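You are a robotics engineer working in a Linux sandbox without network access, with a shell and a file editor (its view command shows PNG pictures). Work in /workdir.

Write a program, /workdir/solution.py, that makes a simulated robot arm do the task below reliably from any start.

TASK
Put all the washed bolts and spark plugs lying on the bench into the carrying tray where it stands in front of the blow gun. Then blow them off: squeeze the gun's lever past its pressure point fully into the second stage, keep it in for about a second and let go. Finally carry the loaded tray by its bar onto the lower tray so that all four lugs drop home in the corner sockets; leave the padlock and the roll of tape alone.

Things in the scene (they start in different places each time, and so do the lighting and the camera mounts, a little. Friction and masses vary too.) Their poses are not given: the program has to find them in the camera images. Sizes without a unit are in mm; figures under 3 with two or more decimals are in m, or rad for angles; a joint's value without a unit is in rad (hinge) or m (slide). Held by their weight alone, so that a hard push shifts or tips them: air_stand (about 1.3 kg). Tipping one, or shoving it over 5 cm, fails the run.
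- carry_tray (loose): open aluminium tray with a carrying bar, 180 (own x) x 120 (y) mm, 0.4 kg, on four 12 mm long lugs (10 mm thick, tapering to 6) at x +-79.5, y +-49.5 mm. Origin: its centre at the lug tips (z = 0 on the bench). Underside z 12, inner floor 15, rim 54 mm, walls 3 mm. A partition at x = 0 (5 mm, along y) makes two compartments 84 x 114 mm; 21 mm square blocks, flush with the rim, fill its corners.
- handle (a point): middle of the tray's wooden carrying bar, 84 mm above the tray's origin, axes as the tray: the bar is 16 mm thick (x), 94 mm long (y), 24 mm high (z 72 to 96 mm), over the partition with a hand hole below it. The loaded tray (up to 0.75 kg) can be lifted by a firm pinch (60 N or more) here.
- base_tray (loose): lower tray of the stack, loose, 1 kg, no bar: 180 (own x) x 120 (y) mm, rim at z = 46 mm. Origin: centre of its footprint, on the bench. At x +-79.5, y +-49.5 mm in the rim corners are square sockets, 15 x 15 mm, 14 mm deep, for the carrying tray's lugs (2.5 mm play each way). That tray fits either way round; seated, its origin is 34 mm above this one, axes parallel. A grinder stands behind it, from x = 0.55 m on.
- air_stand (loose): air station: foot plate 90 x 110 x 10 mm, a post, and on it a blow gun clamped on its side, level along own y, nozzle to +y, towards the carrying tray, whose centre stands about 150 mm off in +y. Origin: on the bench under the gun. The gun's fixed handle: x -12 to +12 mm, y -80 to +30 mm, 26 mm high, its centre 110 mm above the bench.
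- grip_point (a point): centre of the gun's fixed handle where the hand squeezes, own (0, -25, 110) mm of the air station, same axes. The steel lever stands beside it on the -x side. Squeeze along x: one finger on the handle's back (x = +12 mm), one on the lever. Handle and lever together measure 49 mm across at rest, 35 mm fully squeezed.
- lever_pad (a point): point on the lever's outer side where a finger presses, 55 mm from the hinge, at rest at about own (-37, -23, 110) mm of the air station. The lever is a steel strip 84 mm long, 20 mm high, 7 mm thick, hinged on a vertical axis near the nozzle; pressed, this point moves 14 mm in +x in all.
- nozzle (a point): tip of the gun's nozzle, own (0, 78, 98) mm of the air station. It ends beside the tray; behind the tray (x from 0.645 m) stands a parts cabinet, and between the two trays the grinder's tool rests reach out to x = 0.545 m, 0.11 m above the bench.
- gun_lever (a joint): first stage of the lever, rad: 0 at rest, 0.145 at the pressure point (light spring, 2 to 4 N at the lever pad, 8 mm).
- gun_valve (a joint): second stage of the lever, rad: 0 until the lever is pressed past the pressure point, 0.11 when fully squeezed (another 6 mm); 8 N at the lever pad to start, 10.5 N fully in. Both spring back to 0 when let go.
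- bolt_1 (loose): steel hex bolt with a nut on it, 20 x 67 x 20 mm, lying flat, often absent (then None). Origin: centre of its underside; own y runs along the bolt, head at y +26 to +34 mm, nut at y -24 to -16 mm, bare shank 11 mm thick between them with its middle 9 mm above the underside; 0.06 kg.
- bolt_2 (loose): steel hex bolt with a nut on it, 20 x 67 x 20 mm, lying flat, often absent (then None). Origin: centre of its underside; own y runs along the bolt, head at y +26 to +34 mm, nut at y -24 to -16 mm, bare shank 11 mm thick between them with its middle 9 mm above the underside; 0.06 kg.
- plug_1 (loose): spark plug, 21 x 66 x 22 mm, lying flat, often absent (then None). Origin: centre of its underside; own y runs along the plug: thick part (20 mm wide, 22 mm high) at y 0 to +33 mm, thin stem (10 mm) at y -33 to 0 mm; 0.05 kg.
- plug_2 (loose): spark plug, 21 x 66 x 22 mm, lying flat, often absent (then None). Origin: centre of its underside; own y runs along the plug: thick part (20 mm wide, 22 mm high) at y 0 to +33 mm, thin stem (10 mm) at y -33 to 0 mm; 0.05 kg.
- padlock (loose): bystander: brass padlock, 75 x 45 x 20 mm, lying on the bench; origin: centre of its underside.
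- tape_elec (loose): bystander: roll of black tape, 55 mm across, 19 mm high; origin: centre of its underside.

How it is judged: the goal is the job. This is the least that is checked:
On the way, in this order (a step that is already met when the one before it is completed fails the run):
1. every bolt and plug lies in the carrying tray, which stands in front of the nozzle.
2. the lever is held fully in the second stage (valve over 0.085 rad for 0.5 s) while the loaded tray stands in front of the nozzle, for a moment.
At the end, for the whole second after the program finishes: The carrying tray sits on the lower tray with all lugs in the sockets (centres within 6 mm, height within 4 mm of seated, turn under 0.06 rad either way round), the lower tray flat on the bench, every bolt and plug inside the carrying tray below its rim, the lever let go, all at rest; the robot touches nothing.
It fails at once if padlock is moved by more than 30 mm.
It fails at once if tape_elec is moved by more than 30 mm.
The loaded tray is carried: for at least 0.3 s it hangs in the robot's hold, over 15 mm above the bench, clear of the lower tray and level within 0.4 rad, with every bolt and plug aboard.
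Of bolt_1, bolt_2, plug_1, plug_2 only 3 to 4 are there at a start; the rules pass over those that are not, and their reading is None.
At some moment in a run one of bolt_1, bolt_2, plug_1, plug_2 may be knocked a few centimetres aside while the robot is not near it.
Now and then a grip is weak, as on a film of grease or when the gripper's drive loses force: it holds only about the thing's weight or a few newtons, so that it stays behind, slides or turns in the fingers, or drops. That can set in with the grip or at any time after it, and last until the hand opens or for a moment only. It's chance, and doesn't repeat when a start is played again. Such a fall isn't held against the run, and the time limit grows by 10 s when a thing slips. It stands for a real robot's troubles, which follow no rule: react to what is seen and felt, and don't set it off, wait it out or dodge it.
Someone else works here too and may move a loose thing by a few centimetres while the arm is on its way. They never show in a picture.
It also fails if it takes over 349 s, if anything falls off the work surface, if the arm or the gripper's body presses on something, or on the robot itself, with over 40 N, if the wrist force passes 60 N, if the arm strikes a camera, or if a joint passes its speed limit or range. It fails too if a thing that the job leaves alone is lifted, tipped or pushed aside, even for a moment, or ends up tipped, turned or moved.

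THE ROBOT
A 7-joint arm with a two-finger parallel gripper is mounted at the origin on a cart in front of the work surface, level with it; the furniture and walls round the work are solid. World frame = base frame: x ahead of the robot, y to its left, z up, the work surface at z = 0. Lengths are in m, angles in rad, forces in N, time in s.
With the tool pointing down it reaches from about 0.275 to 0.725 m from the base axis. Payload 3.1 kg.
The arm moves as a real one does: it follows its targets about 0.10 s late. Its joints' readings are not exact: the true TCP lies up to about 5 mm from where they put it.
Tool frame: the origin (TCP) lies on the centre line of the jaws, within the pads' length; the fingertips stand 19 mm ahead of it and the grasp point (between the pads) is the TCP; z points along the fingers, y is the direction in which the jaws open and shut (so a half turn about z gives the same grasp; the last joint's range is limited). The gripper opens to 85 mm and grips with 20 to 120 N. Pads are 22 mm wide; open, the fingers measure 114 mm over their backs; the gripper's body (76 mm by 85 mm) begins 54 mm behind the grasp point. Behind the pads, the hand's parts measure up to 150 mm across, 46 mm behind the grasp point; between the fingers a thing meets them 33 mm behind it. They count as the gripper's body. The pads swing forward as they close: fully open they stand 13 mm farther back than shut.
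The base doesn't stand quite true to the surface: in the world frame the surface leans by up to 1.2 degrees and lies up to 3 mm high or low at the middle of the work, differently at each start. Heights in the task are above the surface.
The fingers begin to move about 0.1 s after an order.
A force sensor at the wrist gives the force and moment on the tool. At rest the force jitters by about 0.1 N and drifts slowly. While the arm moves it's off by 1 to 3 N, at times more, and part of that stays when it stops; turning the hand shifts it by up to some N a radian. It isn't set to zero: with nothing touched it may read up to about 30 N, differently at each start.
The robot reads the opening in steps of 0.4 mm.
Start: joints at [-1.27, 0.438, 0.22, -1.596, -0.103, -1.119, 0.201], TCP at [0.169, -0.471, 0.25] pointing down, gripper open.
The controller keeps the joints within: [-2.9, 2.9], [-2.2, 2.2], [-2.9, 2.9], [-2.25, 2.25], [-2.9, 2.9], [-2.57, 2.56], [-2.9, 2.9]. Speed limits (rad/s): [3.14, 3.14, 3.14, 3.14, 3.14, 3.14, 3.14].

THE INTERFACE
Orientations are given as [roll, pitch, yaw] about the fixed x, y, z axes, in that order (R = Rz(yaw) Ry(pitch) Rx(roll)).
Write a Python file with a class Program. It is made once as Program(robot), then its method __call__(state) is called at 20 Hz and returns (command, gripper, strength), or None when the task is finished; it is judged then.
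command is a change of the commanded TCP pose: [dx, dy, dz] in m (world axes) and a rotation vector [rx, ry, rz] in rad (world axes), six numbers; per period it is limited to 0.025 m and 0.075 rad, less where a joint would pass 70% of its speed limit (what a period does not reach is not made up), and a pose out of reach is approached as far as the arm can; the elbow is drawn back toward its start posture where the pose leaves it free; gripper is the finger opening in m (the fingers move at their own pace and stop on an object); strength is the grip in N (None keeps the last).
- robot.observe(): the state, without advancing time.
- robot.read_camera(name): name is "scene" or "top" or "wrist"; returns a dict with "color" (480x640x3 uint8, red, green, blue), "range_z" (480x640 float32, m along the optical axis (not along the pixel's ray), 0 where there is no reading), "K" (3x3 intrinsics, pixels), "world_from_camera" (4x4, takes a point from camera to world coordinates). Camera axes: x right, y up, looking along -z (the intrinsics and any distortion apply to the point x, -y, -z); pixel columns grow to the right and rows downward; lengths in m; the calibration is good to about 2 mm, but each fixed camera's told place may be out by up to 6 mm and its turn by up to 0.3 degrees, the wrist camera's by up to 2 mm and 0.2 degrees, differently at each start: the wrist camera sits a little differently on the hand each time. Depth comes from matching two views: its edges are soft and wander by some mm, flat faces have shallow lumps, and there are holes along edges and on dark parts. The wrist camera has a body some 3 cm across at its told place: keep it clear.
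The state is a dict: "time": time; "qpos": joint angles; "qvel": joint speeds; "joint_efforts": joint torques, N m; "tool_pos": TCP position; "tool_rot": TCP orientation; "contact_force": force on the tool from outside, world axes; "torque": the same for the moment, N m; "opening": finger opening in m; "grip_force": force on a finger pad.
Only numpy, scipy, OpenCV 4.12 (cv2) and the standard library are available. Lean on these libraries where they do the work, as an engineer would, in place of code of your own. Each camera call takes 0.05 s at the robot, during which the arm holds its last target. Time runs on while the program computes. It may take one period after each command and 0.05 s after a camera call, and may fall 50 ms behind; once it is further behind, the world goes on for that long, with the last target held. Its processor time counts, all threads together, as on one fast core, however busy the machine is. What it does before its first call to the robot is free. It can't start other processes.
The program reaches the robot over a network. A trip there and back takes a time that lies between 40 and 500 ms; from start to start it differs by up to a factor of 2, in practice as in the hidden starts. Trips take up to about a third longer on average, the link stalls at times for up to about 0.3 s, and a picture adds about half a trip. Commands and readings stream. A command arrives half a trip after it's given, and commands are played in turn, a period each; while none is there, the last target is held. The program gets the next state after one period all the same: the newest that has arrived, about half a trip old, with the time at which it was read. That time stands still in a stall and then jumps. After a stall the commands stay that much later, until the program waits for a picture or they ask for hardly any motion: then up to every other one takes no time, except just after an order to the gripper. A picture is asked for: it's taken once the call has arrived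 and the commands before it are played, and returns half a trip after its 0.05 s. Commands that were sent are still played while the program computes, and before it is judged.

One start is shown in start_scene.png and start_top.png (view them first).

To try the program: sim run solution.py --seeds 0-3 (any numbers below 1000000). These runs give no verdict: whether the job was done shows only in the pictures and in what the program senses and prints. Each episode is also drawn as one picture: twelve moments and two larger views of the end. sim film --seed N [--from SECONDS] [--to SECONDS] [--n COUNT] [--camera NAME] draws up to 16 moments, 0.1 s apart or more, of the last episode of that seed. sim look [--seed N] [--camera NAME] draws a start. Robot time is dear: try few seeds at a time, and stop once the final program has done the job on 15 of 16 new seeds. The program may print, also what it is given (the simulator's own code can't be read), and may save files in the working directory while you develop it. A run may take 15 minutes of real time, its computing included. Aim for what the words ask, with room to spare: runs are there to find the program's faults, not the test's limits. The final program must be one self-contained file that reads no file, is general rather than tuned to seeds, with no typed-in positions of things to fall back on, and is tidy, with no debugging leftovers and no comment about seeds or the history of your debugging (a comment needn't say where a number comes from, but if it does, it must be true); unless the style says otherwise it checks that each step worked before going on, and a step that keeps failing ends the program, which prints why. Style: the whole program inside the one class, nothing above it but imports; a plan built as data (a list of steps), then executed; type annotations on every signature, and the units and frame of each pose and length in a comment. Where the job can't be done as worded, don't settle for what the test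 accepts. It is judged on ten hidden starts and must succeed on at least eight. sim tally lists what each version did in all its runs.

View /workdir/start_scene.png

View /workdir/start_top.png

```bash
cd /workdir; ls -la; sim --help; sim run --help; sim film --help; sim look --help; nproc; python3 -V; python3 -c "import matplotlib"
```

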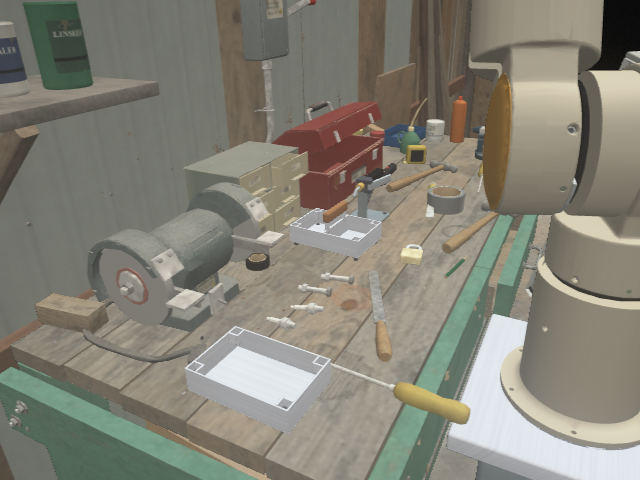

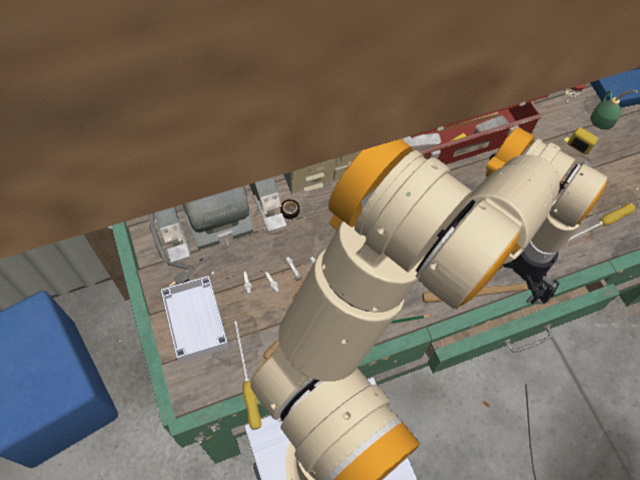

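```text
total 868
drwxr-xr-x  3 agent agent   4096 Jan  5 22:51 .
drwxr-xr-x 23 root  root    4096 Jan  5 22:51 ..
drwxr-xr-x  2 agent agent   4096 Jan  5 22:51 pics
-rw-r--r--  1 agent agent 381154 Jan  1  1970 start_scene.png
-rw-r--r--  1 agent agent 490996 Jan  1  1970 start_top.png
usage: sim [-h] {run,look,film,tally} ...

positional arguments:
  {run,look,film,tally}

options:
  -h, --help            show this help message and exit
usage: sim run [-h] [--seeds SEEDS] [--film] program

positional arguments:
  program

options:
  -h, --help     show this help message and exit
  --seeds SEEDS
  --film
usage: sim film [-h] [--seed SEED] [--from START] [--to STOP] [--n N]
                [--camera CAMERA]

options:
  -h, --help       show this help message and exit
  --seed SEED
  --from START
  --to STOP
  --n N
  --camera CAMERA
usage: sim look [-h] [--seed SEED] [--camera CAMERA]

options:
  -h, --help       show this help message and exit
  --seed SEED
  --camera CAMERA
4
Python 3.13.15
Traceback (most recent call last):
  File "<string>", line 1, in <module>
    import matplotlib
ModuleNotFoundError: No module named 'matplotlib'
```

```bash
cd /workdir; mkdir -p d; cat > p0.py <<'E'
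import numpy as np, pickle, time, os
class Program:
    def __init__(s, robot):
        s.r=robot
    def __call__(s, st):
        print(st)
        o={n:s.r.read_camera(n) for n in ("scene","top","wrist")}
        o['st']=st
        for n in ("scene","top","wrist"): print(n,o[n].keys(),o[n]['K'],o[n]['world_from_camera'])
        print(s.r.observe()['time'])
        pickle.dump(o,open('d/s%d.pkl'%len(os.listdir('d')),'wb'))
        return None
E
sim run p0.py --seeds 0; ls d pics; for i in 1 2 3; do sim look --seed $i; done; sim look --seed 0 --camera wrist
```

```text
seed 0: ran (2.11 s)
  peaks (forces smoothed over 0.04 s; joint_speed as a share of its limit): {'wrist_N': 0.44, 'joint_speed': 0.0}
  printed:
    {'time': 0.0, 'qpos': array([-1.26951751,  0.44519366,  0.2206563 , -1.60169137, -0.10167551,
           -1.11940601,  0.20132012]), 'qvel': array([-0.01147224, -0.00465359, -0.01093623,  0.00325255, -0.00144676,
            0.00338276,  0.00022852]), 'joint_efforts': array([-8.63401188e-01, -6.21139746e+01, -3.39960100e+00,  2.08837039e+01,
           -1.85701355e+00, -1.66754989e-02,  2.84848741e-02]), 'tool_pos': array([ 0.16835865, -0.466812  ,  0.24478733]), 'tool_rot': array([-3.14073667,  0.01343573, -1.22499402]), 'contact_force': array([  3.11877766,   6.0159131 , -10.07803342]), 'torque': array([ 0.19076922, -0.01140413,  0.05094952]), 'grip_force': 0.0, 'opening': 0.08529300000000001}
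    scene dict_keys(['color', 'range_z', 'K', 'world_from_camera']) [[510.30126774   0.         322.23025976]
     [  0.         510.30126774 237.55151289]
     [  0.           0.           1.        ]] [[-0.90426423  0.15985779 -0.39591879  0.07862826]
     [-0.42611973 -0.39648095  0.81315732  0.66115454]
     [-0.02698473  0.90401789  0.4266421   0.51582603]
     [ 0.          0.          0.          1.        ]]
    top dict_keys(['color', 'range_z', 'K', 'world_from_camera']) [[625.57607013   0.         310.77215081]
     [  0.         625.57607013 234.14034193]
     [  0.           0.           1.        ]] [[-0.39855272  0.80839756 -0.43318484 -0.15504865]
     [-0.91712125 -0.35471547  0.18183935  0.15541317]
     [-0.00665887  0.46975559  0.8827714   1.4426616 ]
     [ 0.          0.          0.          1.        ]]
    wrist dict_keys(['color', 'range_z', 'K', 'world_from_camera']) [[492.88567761   0.         318.31349316]
     [  0.         492.88567761 244.83641884]
     [  0.           0.           1.        ]] [[-9.40539852e-01  3.21094566e-01  1.10828998e-01  1.76332505e-01]
     [-3.39682862e-01 -8.88508471e-01 -3.08493517e-01 -5.51045196e-01]
     [-5.83088379e-04 -3.27797158e-01  9.44747947e-01  3.66444508e-01]
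     [ 0.00000000e+00  0.00000000e+00  0.00000000e+00  1.00000000e+00]]
    0.7417
1 run
d:
s0.pkl

pics:
picture: /workdir/pics/look_1.png
picture: /workdir/pics/look_2.png
picture: /workdir/pics/look_3.png
picture: /workdir/pics/look_4.png
```

```bash
cd /workdir; ls pics; cat > vis.py <<'E'
import numpy as np, cv2, pickle
def cloud(c):
    z=c['range_z'];K=c['K'];v,u=np.indices(z.shape)
    P=np.stack([(u-K[0,2])/K[0,0]*z,-(v-K[1,2])/K[1,1]*z,-z],-1)
    T=c['world_from_camera'];return P@T[:3,:3].T+T[:3,3], z>0
def ortho(cs,x=(0.1,0.8),y=(-0.6,0.6),res=0.001,zmax=0.15,zc=0.3):
    H=int((x[1]-x[0])/res);W=int((y[1]-y[0])/res)
    im=np.zeros((H,W,3),np.uint8);h=np.full((H,W),-1.)
    P=np.concatenate([cloud(c)[0][cloud(c)[1]] for c in cs]);C=np.concatenate([c['color'][cloud(c)[1]] for c in cs])
    o=np.argsort(P[:,2]);P=P[o];C=C[o]
    i=((x[1]-P[:,0])/res).astype(int);j=((y[1]-P[:,1])/res).astype(int)
    m=(i>=0)&(i<H)&(j>=0)&(j<W)&(P[:,2]<zc)
    im[i[m],j[m]]=C[m][:,::-1];h[i[m],j[m]]=P[m,2]
    hm=cv2.applyColorMap((np.clip((h+0.01)/(zmax+0.01),0,1)*255).astype(np.uint8),cv2.COLORMAP_TURBO);hm[h==-1]=0
    return im,hm
def hview(c,zmax=0.15):
    P,m=cloud(c)
    hm=cv2.applyColorMap((np.clip((P[...,2]+0.01)/(zmax+0.01),0,1)*255).astype(np.uint8),cv2.COLORMAP_TURBO);hm[~m]=0
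    return np.hstack([c['color'][...,::-1],hm])
E
python3 -c "
from vis import *
o=pickle.load(open('d/s0.pkl','rb'))
cv2.imwrite('a.png',np.vstack([hview(o[n]) for n in ('scene','top','wrist')]))
cv2.imwrite('b.png',cv2.resize(np.vstack(ortho([o['scene'],o['top']],res=0.002)),None,fx=2,fy=2,interpolation=0))
cv2.imwrite('c.png',np.vstack([cv2.imread('pics/look_%d.png'%i) for i in (1,2,3)]))
"
```

View /workdir/a.png

View /workdir/b.png

View /workdir/c.png

```text
look_1.png
look_2.png
look_3.png
look_4.png
```

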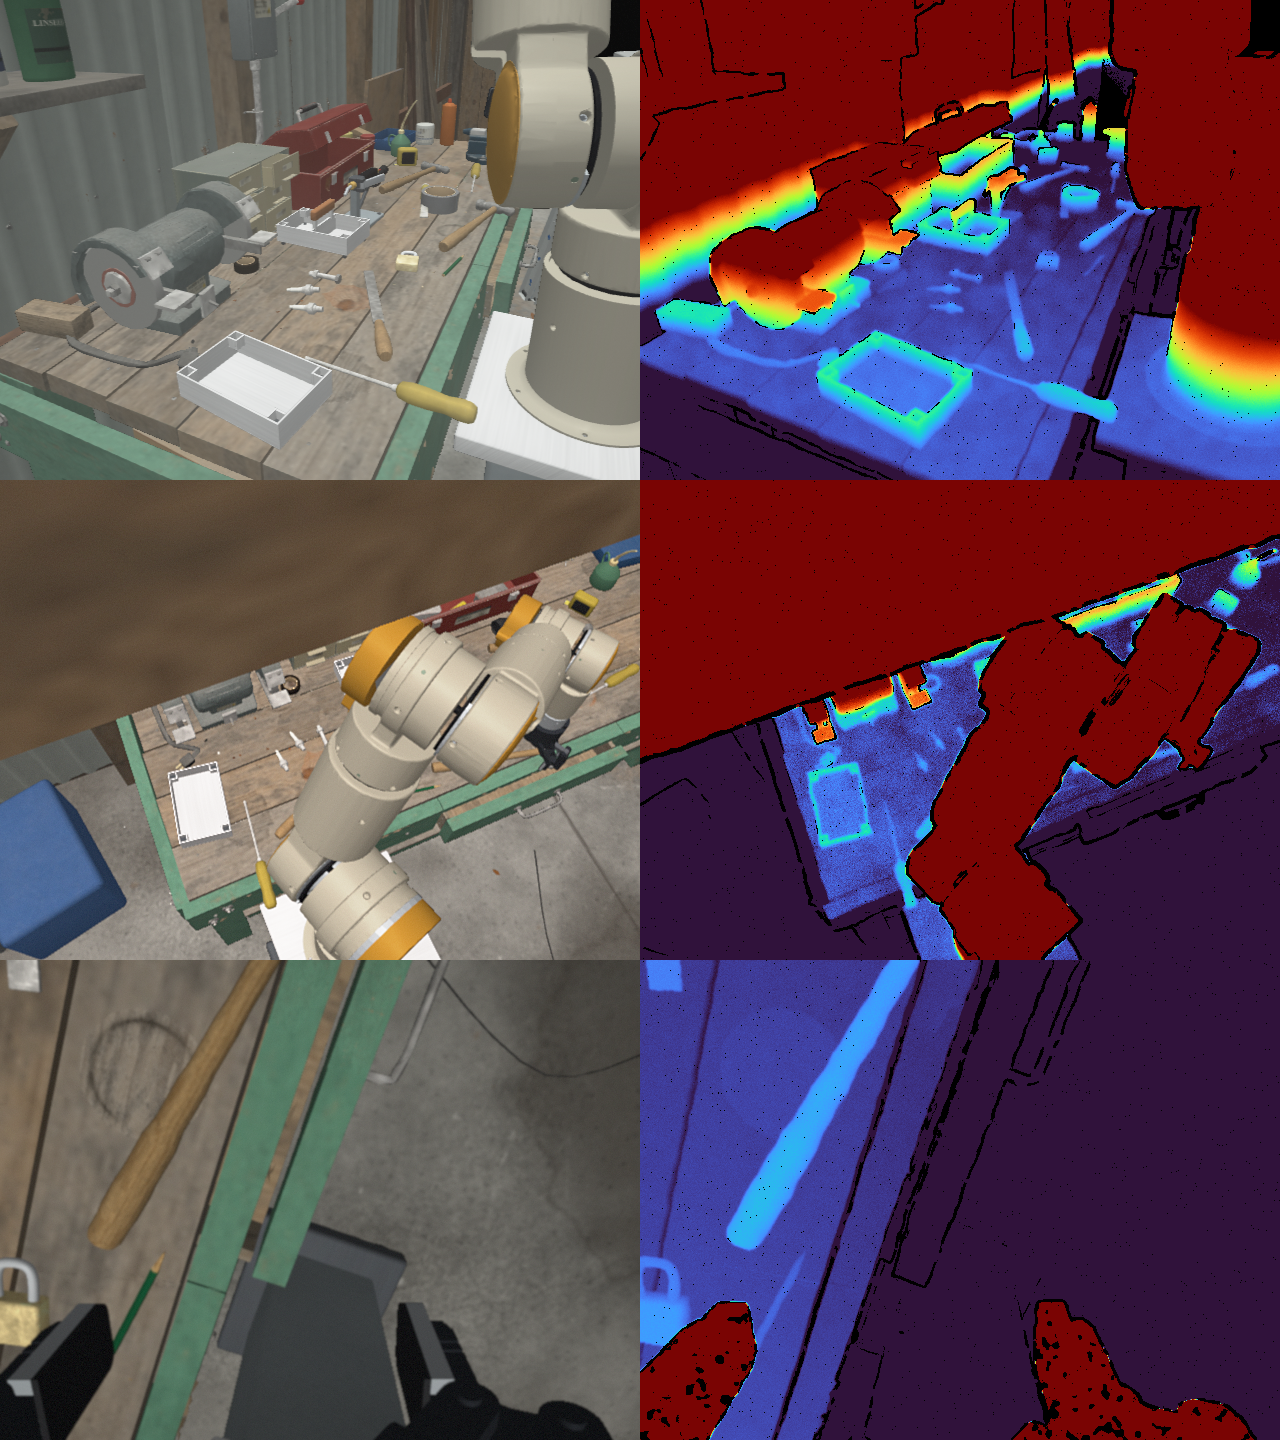

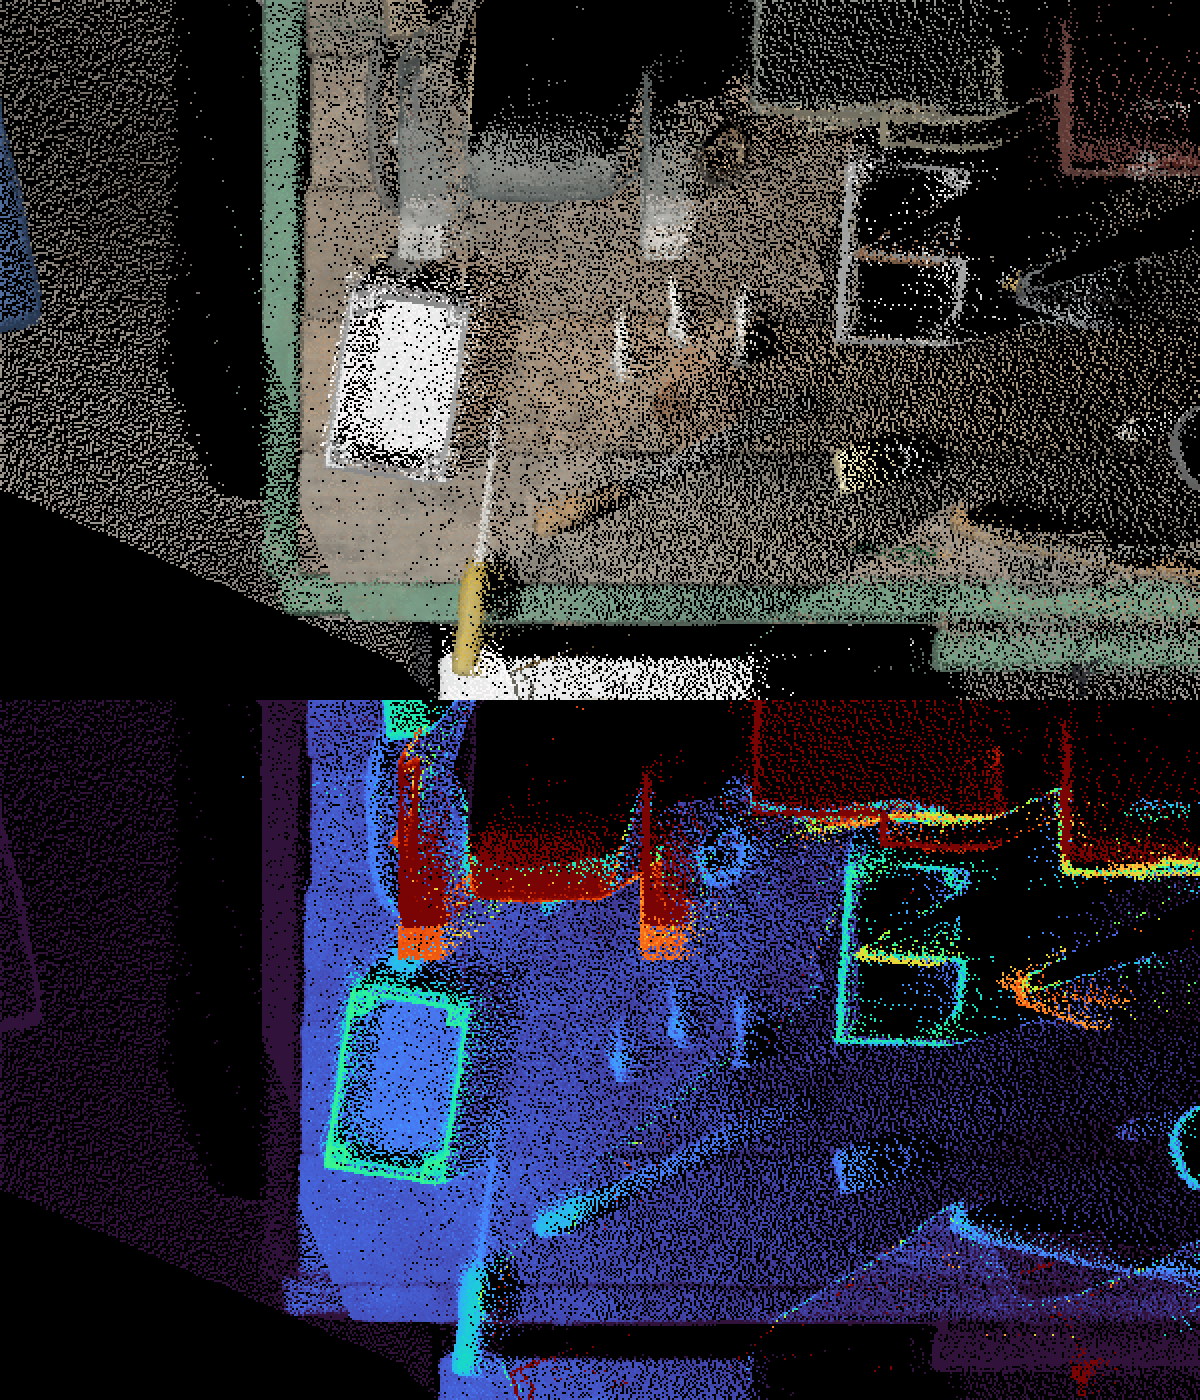

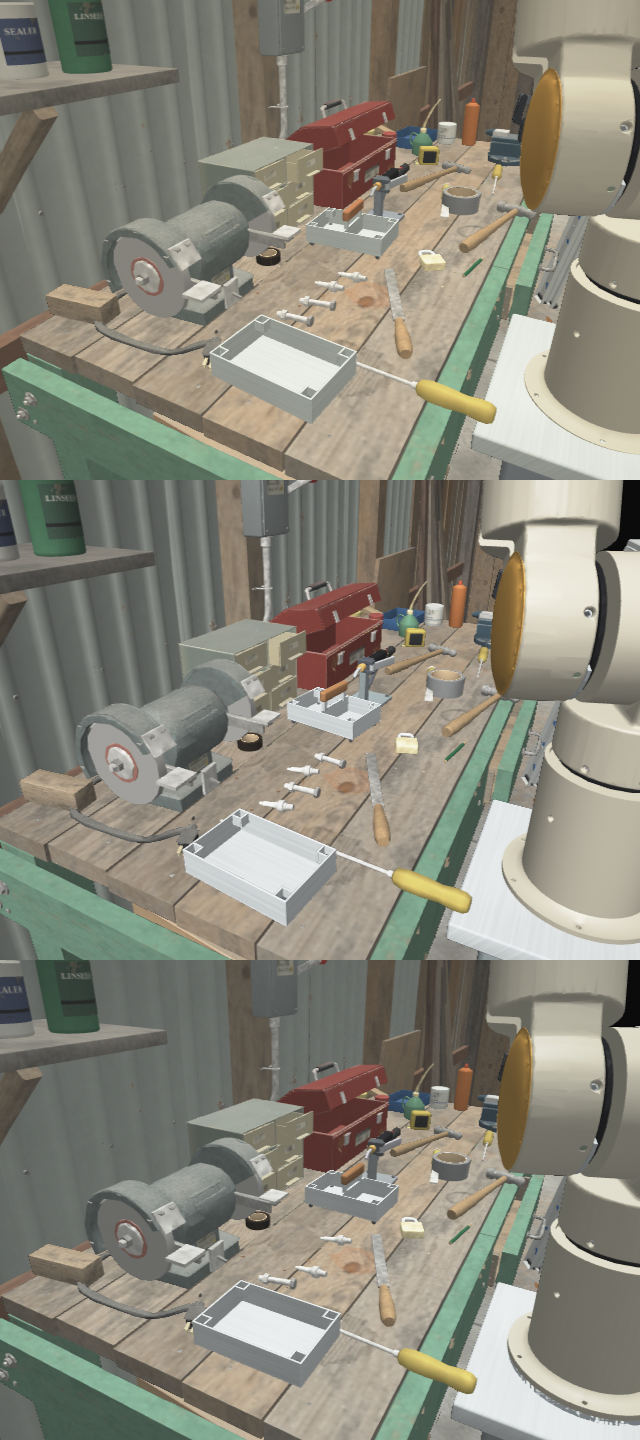

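```bash
cd /workdir; cat > p1.py <<'E'
import numpy as np, pickle, time, os
from scipy.spatial.transform import Rotation as Ro
def RR(yaw,tilt=0): return Ro.from_euler('xyz',[np.pi,tilt,yaw])
class Program:
    def __init__(s, robot):
        s.r=robot; s.g=s.run(); s.log=[]; s.pics=[]; s.op=0.085
    def __call__(s, st):
        s.st=st
        c=next(s.g,None)
        if c is None:
            pickle.dump((s.log,s.pics),open('d/e%d.pkl'%len(os.listdir('d')),'wb')); return None
        s.log.append((st,s.c.copy(),s.op))
        return c,s.op,40
    def move(s,*t):
        t=np.array(t,float);a=s.c.copy()
        n=int(max(np.linalg.norm(t[:3]-a[:3])/0.25,abs(t[3]-a[3])/0.9,0.5)*20)
        for i in range(1,n+1):
            u=i/n;u=u*u*(3-2*u);b=a+(t-a)*u
            d=np.r_[b[:3]-s.c[:3],(RR(*b[3:])*RR(*s.c[3:]).inv()).as_rotvec()];s.c=b
            yield d
        for i in range(20): yield np.zeros(6)
        print(s.st['time'],t,np.round((s.st['tool_pos']-t[:3])*1e3,1),np.round(s.st['tool_rot'],3),np.round(s.st['qpos'],2),np.round(s.st['contact_force'],1))
    def pic(s,n='wrist'):
        c=s.r.read_camera(n);c['st']=s.r.observe();c['n']=n;s.pics.append(c)
    def run(s):
        s.c=np.r_[s.st['tool_pos'],s.st['tool_rot'][2],s.st['tool_rot'][1]]
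        s.pic('scene')
        for t in [(0.48,-0.45,0.25,-1.57,0),(0.48,-0.45,0.18,-1.57,0),(0.53,-0.30,0.22,-1.57,0),(0.50,-0.30,0.25,-3.0,0),(0.45,-0.06,0.22,-1.57,0),(0.46,-0.06,0.18,0,-0.3),(0.44,-0.06,0.09,0,-0.3),(0.41,0.2,0.2,0,0),(0.41,0.2,0.18,1.57,0)]:
            yield from s.move(*t); s.pic()
        s.pic('top');s.pic('scene')
        for o in (0.04,0.0):
            s.op=o
            for i in range(30): yield np.zeros(6)
            s.pic();s.pic('scene')
E
sim run p1.py --seeds 1; python3 -c "
from vis import *
from scipy.spatial.transform import Rotation as Ro
np.set_printoptions(precision=4,suppress=True)
log,p=pickle.load(open('d/e1.pkl','rb'))
for c in p:
    if c['n']=='wrist':
        R=Ro.from_euler('xyz',c['st']['tool_rot']).as_matrix();T=c['world_from_camera']
        print(R.T@(T[:3,3]-c['st']['tool_pos']),Ro.from_matrix(R.T@T[:3,:3]).as_euler('xyz'))
cv2.imwrite('a.png',np.vstack([hview(c) for c in p[1:5]]))
cv2.imwrite('b.png',np.vstack([hview(p[i],0.06) for i in (5,6,7,9)]))
cv2.imwrite('c.png',np.vstack([np.hstack([p[i]['color'],p[i+1]['color']])[...,::-1] for i in (10,12,14)]))
"
```

View /workdir/a.png

View /workdir/b.png

View /workdir/c.png

```text
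seed 1: ran (28.08 s, 0.07 s of it while the program computed)
  peaks (forces smoothed over 0.04 s; joint_speed as a share of its limit): {'wrist_N': 2.97, 'joint_speed': 0.44}
  printed:
    2.3833 [ 0.48 -0.45  0.25 -1.57  0.  ] [ 1.6 -3.6  5.8] [-3.141 -0.014 -1.57 ] [-0.86  0.78  0.44 -0.96 -0.32 -1.45  1.07] [ 0.4 -5.9 -2.5]
    4.1667 [ 0.48 -0.45  0.18 -1.57  0.  ] [ 0.6 -3.8  5.6] [ 3.141 -0.014 -1.571] [-0.86  0.83  0.41 -1.08 -0.32 -1.28  1.08] [ 0.2 -5.8 -2.7]
    6.1 [ 0.53 -0.3   0.22 -1.57  0.  ] [ 0.5 -2.9  4.9] [ 3.14  -0.013 -1.57 ] [-0.62  0.68  0.36 -1.25 -0.25 -1.25  1.31] [ 0.2 -5.8 -2.4]
    8.925 [ 0.5  -0.3   0.25 -3.    0.  ] [ 0.  -3.4  5.6] [ 3.14  -0.015 -3.001] [-0.55  0.65  0.18 -1.21 -0.12 -1.31  2.63] [-1.9 -5.1 -2.6]
    11.7333 [ 0.45 -0.06  0.22 -1.57  0.  ] [ 1.2 -3.6  5.5] [-3.14  -0.013 -1.571] [-0.24  0.35  0.3  -1.83 -0.14 -0.98  1.69] [ 0.4 -6.1 -2.6]
    14.6917 [ 0.46 -0.06  0.18  0.   -0.3 ] [ 1.9 -3.5  5.9] [-3.141e+00 -3.170e-01 -1.000e-03] [-0.2   0.29  0.21 -2.17 -0.15 -0.37  0.13] [ 0.9 -4.2 -2.2]
    16.4667 [ 0.44 -0.06  0.09  0.   -0.3 ] [ 0.9 -3.7  5.7] [-3.141e+00 -3.140e-01 -1.000e-03] [-0.04  0.54  0.01 -2.21  0.04 -0.08 -0.07] [ 0.8 -4.1 -2.2]
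    18.8333 [0.41 0.2  0.2  0.   0.  ] [ 0.5 -3.9  5.5] [ 3.141e+00 -1.200e-02 -1.000e-03] [ 0.57  0.46  0.   -1.75 -0.01 -0.93  0.58] [ 1.1 -4.1 -2.5]
    21.8 [0.41 0.2  0.18 1.57 0.  ] [ 1.1 -3.4  5.5] [ 3.141 -0.014  1.57 ] [ 0.35  0.41  0.27 -1.87 -0.13 -0.86 -0.88] [-0.5 -3.1 -2.2]
seed 1 drawn, picture: /workdir/pics/film_2_1.png
1 run
[ 0.0801  0.0208 -0.1224] [2.8206 0.0007 1.5695]
[ 0.0804  0.0208 -0.1228] [2.8211 0.0001 1.5698]
[ 0.0801  0.0209 -0.1224] [2.8206 0.0009 1.5694]
[ 0.0803  0.0209 -0.1227] [2.8213 0.0004 1.57  ]
[ 0.0803  0.0209 -0.1227] [2.8209 0.0004 1.5697]
[ 0.0804  0.0208 -0.1228] [2.8215 0.0001 1.5696]
[ 0.0801  0.0208 -0.1226] [2.8206 0.0002 1.5695]
[ 0.0804  0.0208 -0.1227] [2.8212 0.0001 1.57  ]
[ 0.0803  0.0208 -0.1227] [2.8208 0.     1.5697]
[ 0.0803  0.0208 -0.1227] [2.821  0.0002 1.5698]
[ 0.0803  0.0208 -0.1227] [2.8209 0.0002 1.5698]
```

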